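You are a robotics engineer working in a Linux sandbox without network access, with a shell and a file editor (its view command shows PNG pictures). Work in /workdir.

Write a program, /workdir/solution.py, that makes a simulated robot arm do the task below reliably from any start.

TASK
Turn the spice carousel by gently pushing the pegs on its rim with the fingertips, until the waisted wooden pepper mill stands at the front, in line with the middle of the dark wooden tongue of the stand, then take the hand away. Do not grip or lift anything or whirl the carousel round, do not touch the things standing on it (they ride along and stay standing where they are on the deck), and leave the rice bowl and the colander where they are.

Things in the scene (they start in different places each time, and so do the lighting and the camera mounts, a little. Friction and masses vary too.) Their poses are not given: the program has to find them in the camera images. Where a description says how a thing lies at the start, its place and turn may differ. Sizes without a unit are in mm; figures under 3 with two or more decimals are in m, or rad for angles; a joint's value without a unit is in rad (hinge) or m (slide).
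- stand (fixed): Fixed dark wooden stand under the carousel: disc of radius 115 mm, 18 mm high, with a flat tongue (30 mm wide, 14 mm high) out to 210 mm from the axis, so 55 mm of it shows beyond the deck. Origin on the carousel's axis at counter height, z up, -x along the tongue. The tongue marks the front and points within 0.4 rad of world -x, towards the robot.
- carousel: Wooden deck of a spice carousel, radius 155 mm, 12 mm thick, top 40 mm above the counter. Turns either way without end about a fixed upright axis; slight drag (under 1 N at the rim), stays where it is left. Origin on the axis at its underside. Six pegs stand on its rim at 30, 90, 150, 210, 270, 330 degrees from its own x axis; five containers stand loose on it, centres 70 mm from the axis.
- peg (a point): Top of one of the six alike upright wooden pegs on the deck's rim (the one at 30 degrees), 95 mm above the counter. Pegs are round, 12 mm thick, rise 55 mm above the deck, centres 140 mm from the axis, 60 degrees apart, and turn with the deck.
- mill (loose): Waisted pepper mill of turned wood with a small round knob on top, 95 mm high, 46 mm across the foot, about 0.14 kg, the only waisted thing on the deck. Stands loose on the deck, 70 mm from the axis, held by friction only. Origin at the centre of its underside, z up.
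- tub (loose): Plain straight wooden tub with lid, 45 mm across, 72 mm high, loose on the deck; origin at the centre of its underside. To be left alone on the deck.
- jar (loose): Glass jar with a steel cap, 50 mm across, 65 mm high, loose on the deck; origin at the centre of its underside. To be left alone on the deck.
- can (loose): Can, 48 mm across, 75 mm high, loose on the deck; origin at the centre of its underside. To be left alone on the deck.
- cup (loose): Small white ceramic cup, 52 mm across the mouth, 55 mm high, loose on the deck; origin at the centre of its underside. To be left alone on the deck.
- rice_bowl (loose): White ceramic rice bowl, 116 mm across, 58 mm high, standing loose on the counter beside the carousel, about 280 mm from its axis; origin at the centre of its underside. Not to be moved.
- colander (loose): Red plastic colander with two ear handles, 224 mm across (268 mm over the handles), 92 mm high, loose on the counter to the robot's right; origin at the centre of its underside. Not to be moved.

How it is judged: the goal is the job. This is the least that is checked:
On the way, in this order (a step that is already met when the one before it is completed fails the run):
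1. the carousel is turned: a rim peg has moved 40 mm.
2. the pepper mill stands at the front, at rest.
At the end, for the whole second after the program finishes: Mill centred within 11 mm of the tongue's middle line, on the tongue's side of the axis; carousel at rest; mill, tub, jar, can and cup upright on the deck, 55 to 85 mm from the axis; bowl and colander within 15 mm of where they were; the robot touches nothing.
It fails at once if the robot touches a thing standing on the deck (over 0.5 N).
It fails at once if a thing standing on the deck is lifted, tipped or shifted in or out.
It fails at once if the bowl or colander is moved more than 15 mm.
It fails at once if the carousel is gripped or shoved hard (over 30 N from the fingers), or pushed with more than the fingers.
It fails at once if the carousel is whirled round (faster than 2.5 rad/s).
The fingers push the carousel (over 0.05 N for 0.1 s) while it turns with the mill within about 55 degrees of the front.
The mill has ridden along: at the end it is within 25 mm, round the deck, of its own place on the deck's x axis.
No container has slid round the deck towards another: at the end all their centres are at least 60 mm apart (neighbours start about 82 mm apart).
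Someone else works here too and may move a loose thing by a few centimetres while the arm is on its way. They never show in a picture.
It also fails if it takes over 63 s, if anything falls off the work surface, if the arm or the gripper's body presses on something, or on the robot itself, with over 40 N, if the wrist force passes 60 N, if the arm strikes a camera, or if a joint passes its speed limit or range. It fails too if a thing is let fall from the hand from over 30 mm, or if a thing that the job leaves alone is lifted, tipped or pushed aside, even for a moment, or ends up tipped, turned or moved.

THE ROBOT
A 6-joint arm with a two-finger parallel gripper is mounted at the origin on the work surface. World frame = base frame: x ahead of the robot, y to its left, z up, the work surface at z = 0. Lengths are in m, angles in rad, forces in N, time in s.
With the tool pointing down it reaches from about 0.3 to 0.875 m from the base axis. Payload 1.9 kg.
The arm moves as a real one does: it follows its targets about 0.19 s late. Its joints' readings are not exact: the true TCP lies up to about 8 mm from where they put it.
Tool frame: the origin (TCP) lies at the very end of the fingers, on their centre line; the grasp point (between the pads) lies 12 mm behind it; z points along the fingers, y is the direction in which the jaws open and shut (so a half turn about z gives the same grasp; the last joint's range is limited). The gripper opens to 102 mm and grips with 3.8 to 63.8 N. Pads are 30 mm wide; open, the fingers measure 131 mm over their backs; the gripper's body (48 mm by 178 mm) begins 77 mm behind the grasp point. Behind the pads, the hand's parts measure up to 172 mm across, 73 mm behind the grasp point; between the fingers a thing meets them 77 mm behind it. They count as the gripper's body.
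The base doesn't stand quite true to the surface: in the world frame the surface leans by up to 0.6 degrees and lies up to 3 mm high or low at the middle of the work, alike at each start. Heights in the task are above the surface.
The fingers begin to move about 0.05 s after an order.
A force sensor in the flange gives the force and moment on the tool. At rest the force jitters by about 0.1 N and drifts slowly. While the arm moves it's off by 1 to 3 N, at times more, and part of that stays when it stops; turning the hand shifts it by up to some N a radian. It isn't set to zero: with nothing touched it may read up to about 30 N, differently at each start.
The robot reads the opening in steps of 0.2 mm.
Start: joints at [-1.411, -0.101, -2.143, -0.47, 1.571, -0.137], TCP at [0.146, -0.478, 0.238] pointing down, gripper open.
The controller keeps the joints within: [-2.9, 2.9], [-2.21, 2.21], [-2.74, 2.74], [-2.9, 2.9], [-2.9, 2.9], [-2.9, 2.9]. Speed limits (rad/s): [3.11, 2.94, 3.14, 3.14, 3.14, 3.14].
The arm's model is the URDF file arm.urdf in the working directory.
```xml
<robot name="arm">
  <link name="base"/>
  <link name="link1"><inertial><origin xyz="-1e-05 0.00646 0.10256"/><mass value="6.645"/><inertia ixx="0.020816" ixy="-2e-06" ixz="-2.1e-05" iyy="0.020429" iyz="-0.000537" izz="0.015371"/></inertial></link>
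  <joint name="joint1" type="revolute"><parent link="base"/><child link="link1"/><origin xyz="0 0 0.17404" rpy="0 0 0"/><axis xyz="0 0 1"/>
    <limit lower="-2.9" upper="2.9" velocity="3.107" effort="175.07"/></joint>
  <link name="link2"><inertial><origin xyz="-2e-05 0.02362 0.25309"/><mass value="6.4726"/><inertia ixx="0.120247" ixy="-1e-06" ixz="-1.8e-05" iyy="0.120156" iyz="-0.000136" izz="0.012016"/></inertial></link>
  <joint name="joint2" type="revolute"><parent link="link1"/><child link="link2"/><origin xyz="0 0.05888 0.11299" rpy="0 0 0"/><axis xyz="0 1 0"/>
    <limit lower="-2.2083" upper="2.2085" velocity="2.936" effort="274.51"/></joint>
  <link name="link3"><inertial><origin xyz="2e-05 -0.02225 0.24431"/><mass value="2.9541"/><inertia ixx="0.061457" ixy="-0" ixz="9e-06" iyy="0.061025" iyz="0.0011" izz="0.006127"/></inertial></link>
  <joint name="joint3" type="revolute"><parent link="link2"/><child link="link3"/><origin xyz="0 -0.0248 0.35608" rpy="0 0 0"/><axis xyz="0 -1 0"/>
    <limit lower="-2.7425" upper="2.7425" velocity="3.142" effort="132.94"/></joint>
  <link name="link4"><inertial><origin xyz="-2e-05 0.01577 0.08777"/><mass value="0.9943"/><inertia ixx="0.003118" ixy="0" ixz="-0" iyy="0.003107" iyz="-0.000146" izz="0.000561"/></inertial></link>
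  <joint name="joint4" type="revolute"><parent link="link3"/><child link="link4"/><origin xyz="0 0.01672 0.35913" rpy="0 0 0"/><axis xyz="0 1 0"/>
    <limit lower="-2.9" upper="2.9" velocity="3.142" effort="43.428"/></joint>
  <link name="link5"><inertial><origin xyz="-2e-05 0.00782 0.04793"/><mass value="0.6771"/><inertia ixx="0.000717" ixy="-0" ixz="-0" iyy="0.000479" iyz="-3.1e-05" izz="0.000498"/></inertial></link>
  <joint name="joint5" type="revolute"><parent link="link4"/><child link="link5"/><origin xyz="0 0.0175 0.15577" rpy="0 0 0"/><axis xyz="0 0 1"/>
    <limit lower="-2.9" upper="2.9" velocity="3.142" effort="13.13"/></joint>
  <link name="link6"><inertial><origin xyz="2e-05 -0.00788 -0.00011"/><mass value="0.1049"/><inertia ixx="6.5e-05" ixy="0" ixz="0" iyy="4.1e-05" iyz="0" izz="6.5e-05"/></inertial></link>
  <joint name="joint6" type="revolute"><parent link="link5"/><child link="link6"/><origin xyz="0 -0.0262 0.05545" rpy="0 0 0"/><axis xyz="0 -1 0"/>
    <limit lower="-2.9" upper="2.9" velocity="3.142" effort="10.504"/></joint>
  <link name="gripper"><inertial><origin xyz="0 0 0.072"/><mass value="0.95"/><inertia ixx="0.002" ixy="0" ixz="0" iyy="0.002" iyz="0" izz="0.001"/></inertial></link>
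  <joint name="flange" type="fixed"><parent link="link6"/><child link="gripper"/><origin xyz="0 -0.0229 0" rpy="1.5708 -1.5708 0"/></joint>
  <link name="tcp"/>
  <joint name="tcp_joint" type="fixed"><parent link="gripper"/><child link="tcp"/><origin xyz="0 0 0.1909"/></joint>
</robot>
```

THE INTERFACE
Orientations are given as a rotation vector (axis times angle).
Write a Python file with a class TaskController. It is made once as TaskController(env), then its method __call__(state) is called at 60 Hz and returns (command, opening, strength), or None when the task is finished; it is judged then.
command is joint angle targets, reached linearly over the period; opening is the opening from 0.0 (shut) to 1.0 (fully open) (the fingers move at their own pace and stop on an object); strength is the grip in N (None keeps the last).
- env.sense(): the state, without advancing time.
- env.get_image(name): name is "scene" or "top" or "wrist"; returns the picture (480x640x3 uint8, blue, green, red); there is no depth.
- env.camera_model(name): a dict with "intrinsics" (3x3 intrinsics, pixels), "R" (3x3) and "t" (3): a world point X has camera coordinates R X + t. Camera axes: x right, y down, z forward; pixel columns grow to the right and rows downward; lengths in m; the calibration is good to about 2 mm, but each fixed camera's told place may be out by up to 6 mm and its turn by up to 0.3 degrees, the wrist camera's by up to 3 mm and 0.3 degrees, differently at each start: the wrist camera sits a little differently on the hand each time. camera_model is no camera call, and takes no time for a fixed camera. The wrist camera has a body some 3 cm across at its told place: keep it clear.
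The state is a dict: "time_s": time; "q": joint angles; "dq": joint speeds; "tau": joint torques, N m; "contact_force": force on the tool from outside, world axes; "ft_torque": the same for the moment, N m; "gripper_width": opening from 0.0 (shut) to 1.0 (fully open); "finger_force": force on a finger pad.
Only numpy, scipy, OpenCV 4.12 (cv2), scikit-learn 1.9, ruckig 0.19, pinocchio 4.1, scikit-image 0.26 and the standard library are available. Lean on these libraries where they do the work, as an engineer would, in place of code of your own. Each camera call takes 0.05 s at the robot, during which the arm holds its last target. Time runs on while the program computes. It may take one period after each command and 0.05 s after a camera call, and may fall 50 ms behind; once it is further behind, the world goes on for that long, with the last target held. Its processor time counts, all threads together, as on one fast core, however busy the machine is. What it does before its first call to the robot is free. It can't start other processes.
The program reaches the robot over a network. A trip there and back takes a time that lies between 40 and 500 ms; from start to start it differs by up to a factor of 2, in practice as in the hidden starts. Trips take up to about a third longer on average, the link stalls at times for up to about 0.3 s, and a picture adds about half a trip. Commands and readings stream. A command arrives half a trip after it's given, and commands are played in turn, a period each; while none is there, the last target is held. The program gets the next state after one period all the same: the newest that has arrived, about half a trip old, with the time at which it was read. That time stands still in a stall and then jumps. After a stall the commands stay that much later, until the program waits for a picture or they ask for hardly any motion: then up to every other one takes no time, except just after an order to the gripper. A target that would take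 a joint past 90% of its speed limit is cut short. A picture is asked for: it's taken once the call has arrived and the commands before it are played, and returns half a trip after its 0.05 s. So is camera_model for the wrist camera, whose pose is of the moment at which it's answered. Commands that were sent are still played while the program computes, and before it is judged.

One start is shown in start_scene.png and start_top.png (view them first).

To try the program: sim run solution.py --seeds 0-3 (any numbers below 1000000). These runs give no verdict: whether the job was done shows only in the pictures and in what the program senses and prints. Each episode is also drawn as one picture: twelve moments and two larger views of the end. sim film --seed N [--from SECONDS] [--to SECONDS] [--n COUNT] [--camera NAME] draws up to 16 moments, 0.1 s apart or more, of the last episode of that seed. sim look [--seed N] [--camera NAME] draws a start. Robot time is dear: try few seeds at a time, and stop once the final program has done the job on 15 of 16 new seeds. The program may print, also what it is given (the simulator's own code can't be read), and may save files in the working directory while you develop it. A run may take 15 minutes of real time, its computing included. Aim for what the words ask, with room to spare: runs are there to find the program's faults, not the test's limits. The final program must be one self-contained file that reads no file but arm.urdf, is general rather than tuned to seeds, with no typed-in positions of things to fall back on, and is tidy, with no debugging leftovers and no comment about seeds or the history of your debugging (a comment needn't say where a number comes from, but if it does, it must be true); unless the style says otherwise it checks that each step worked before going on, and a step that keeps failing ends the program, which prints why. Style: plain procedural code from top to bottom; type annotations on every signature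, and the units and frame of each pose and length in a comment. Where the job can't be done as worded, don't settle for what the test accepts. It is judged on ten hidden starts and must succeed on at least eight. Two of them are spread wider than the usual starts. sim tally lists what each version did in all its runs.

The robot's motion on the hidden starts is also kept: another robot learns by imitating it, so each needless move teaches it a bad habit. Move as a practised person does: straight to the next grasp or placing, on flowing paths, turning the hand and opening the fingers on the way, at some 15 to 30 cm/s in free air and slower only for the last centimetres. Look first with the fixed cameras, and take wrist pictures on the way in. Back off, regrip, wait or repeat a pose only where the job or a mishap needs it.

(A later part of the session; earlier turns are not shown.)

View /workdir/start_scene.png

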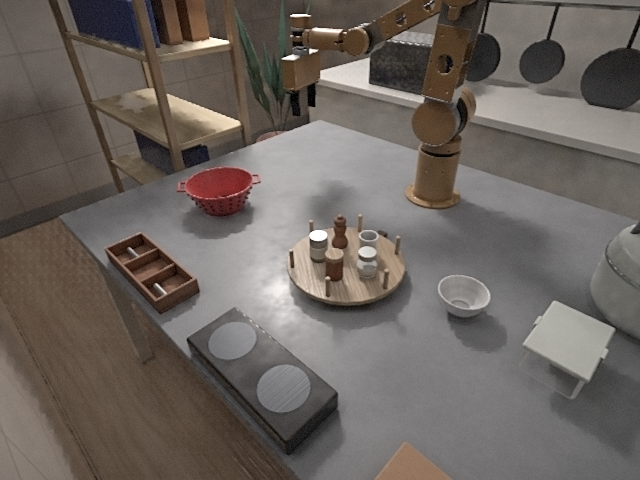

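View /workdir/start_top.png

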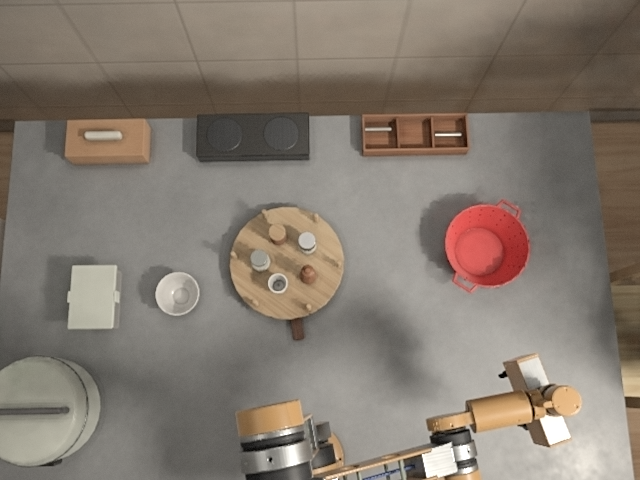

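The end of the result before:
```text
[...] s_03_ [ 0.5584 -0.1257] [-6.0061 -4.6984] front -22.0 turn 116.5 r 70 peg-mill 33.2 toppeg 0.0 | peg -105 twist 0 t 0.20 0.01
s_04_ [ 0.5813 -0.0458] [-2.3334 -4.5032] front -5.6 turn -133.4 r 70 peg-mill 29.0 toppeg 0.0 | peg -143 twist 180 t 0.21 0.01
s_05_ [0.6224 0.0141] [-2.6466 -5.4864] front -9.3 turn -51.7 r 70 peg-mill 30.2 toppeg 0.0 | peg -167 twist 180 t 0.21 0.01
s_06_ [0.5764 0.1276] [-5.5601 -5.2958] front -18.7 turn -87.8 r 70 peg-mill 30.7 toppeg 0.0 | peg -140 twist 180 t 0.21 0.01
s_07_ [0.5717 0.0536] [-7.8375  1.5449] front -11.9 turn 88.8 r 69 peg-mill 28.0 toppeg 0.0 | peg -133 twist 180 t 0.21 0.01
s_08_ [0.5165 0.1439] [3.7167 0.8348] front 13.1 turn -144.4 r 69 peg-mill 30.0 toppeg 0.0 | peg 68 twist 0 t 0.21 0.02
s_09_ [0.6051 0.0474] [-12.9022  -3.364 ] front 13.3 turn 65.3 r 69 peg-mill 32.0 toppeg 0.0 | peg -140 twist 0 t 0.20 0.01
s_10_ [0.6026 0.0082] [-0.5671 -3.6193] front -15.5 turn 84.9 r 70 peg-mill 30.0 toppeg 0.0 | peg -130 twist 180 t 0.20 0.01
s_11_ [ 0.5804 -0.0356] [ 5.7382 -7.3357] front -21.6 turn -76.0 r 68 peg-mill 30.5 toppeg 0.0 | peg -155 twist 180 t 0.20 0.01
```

View /workdir/pics/a.png

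View /workdir/pics/b.png

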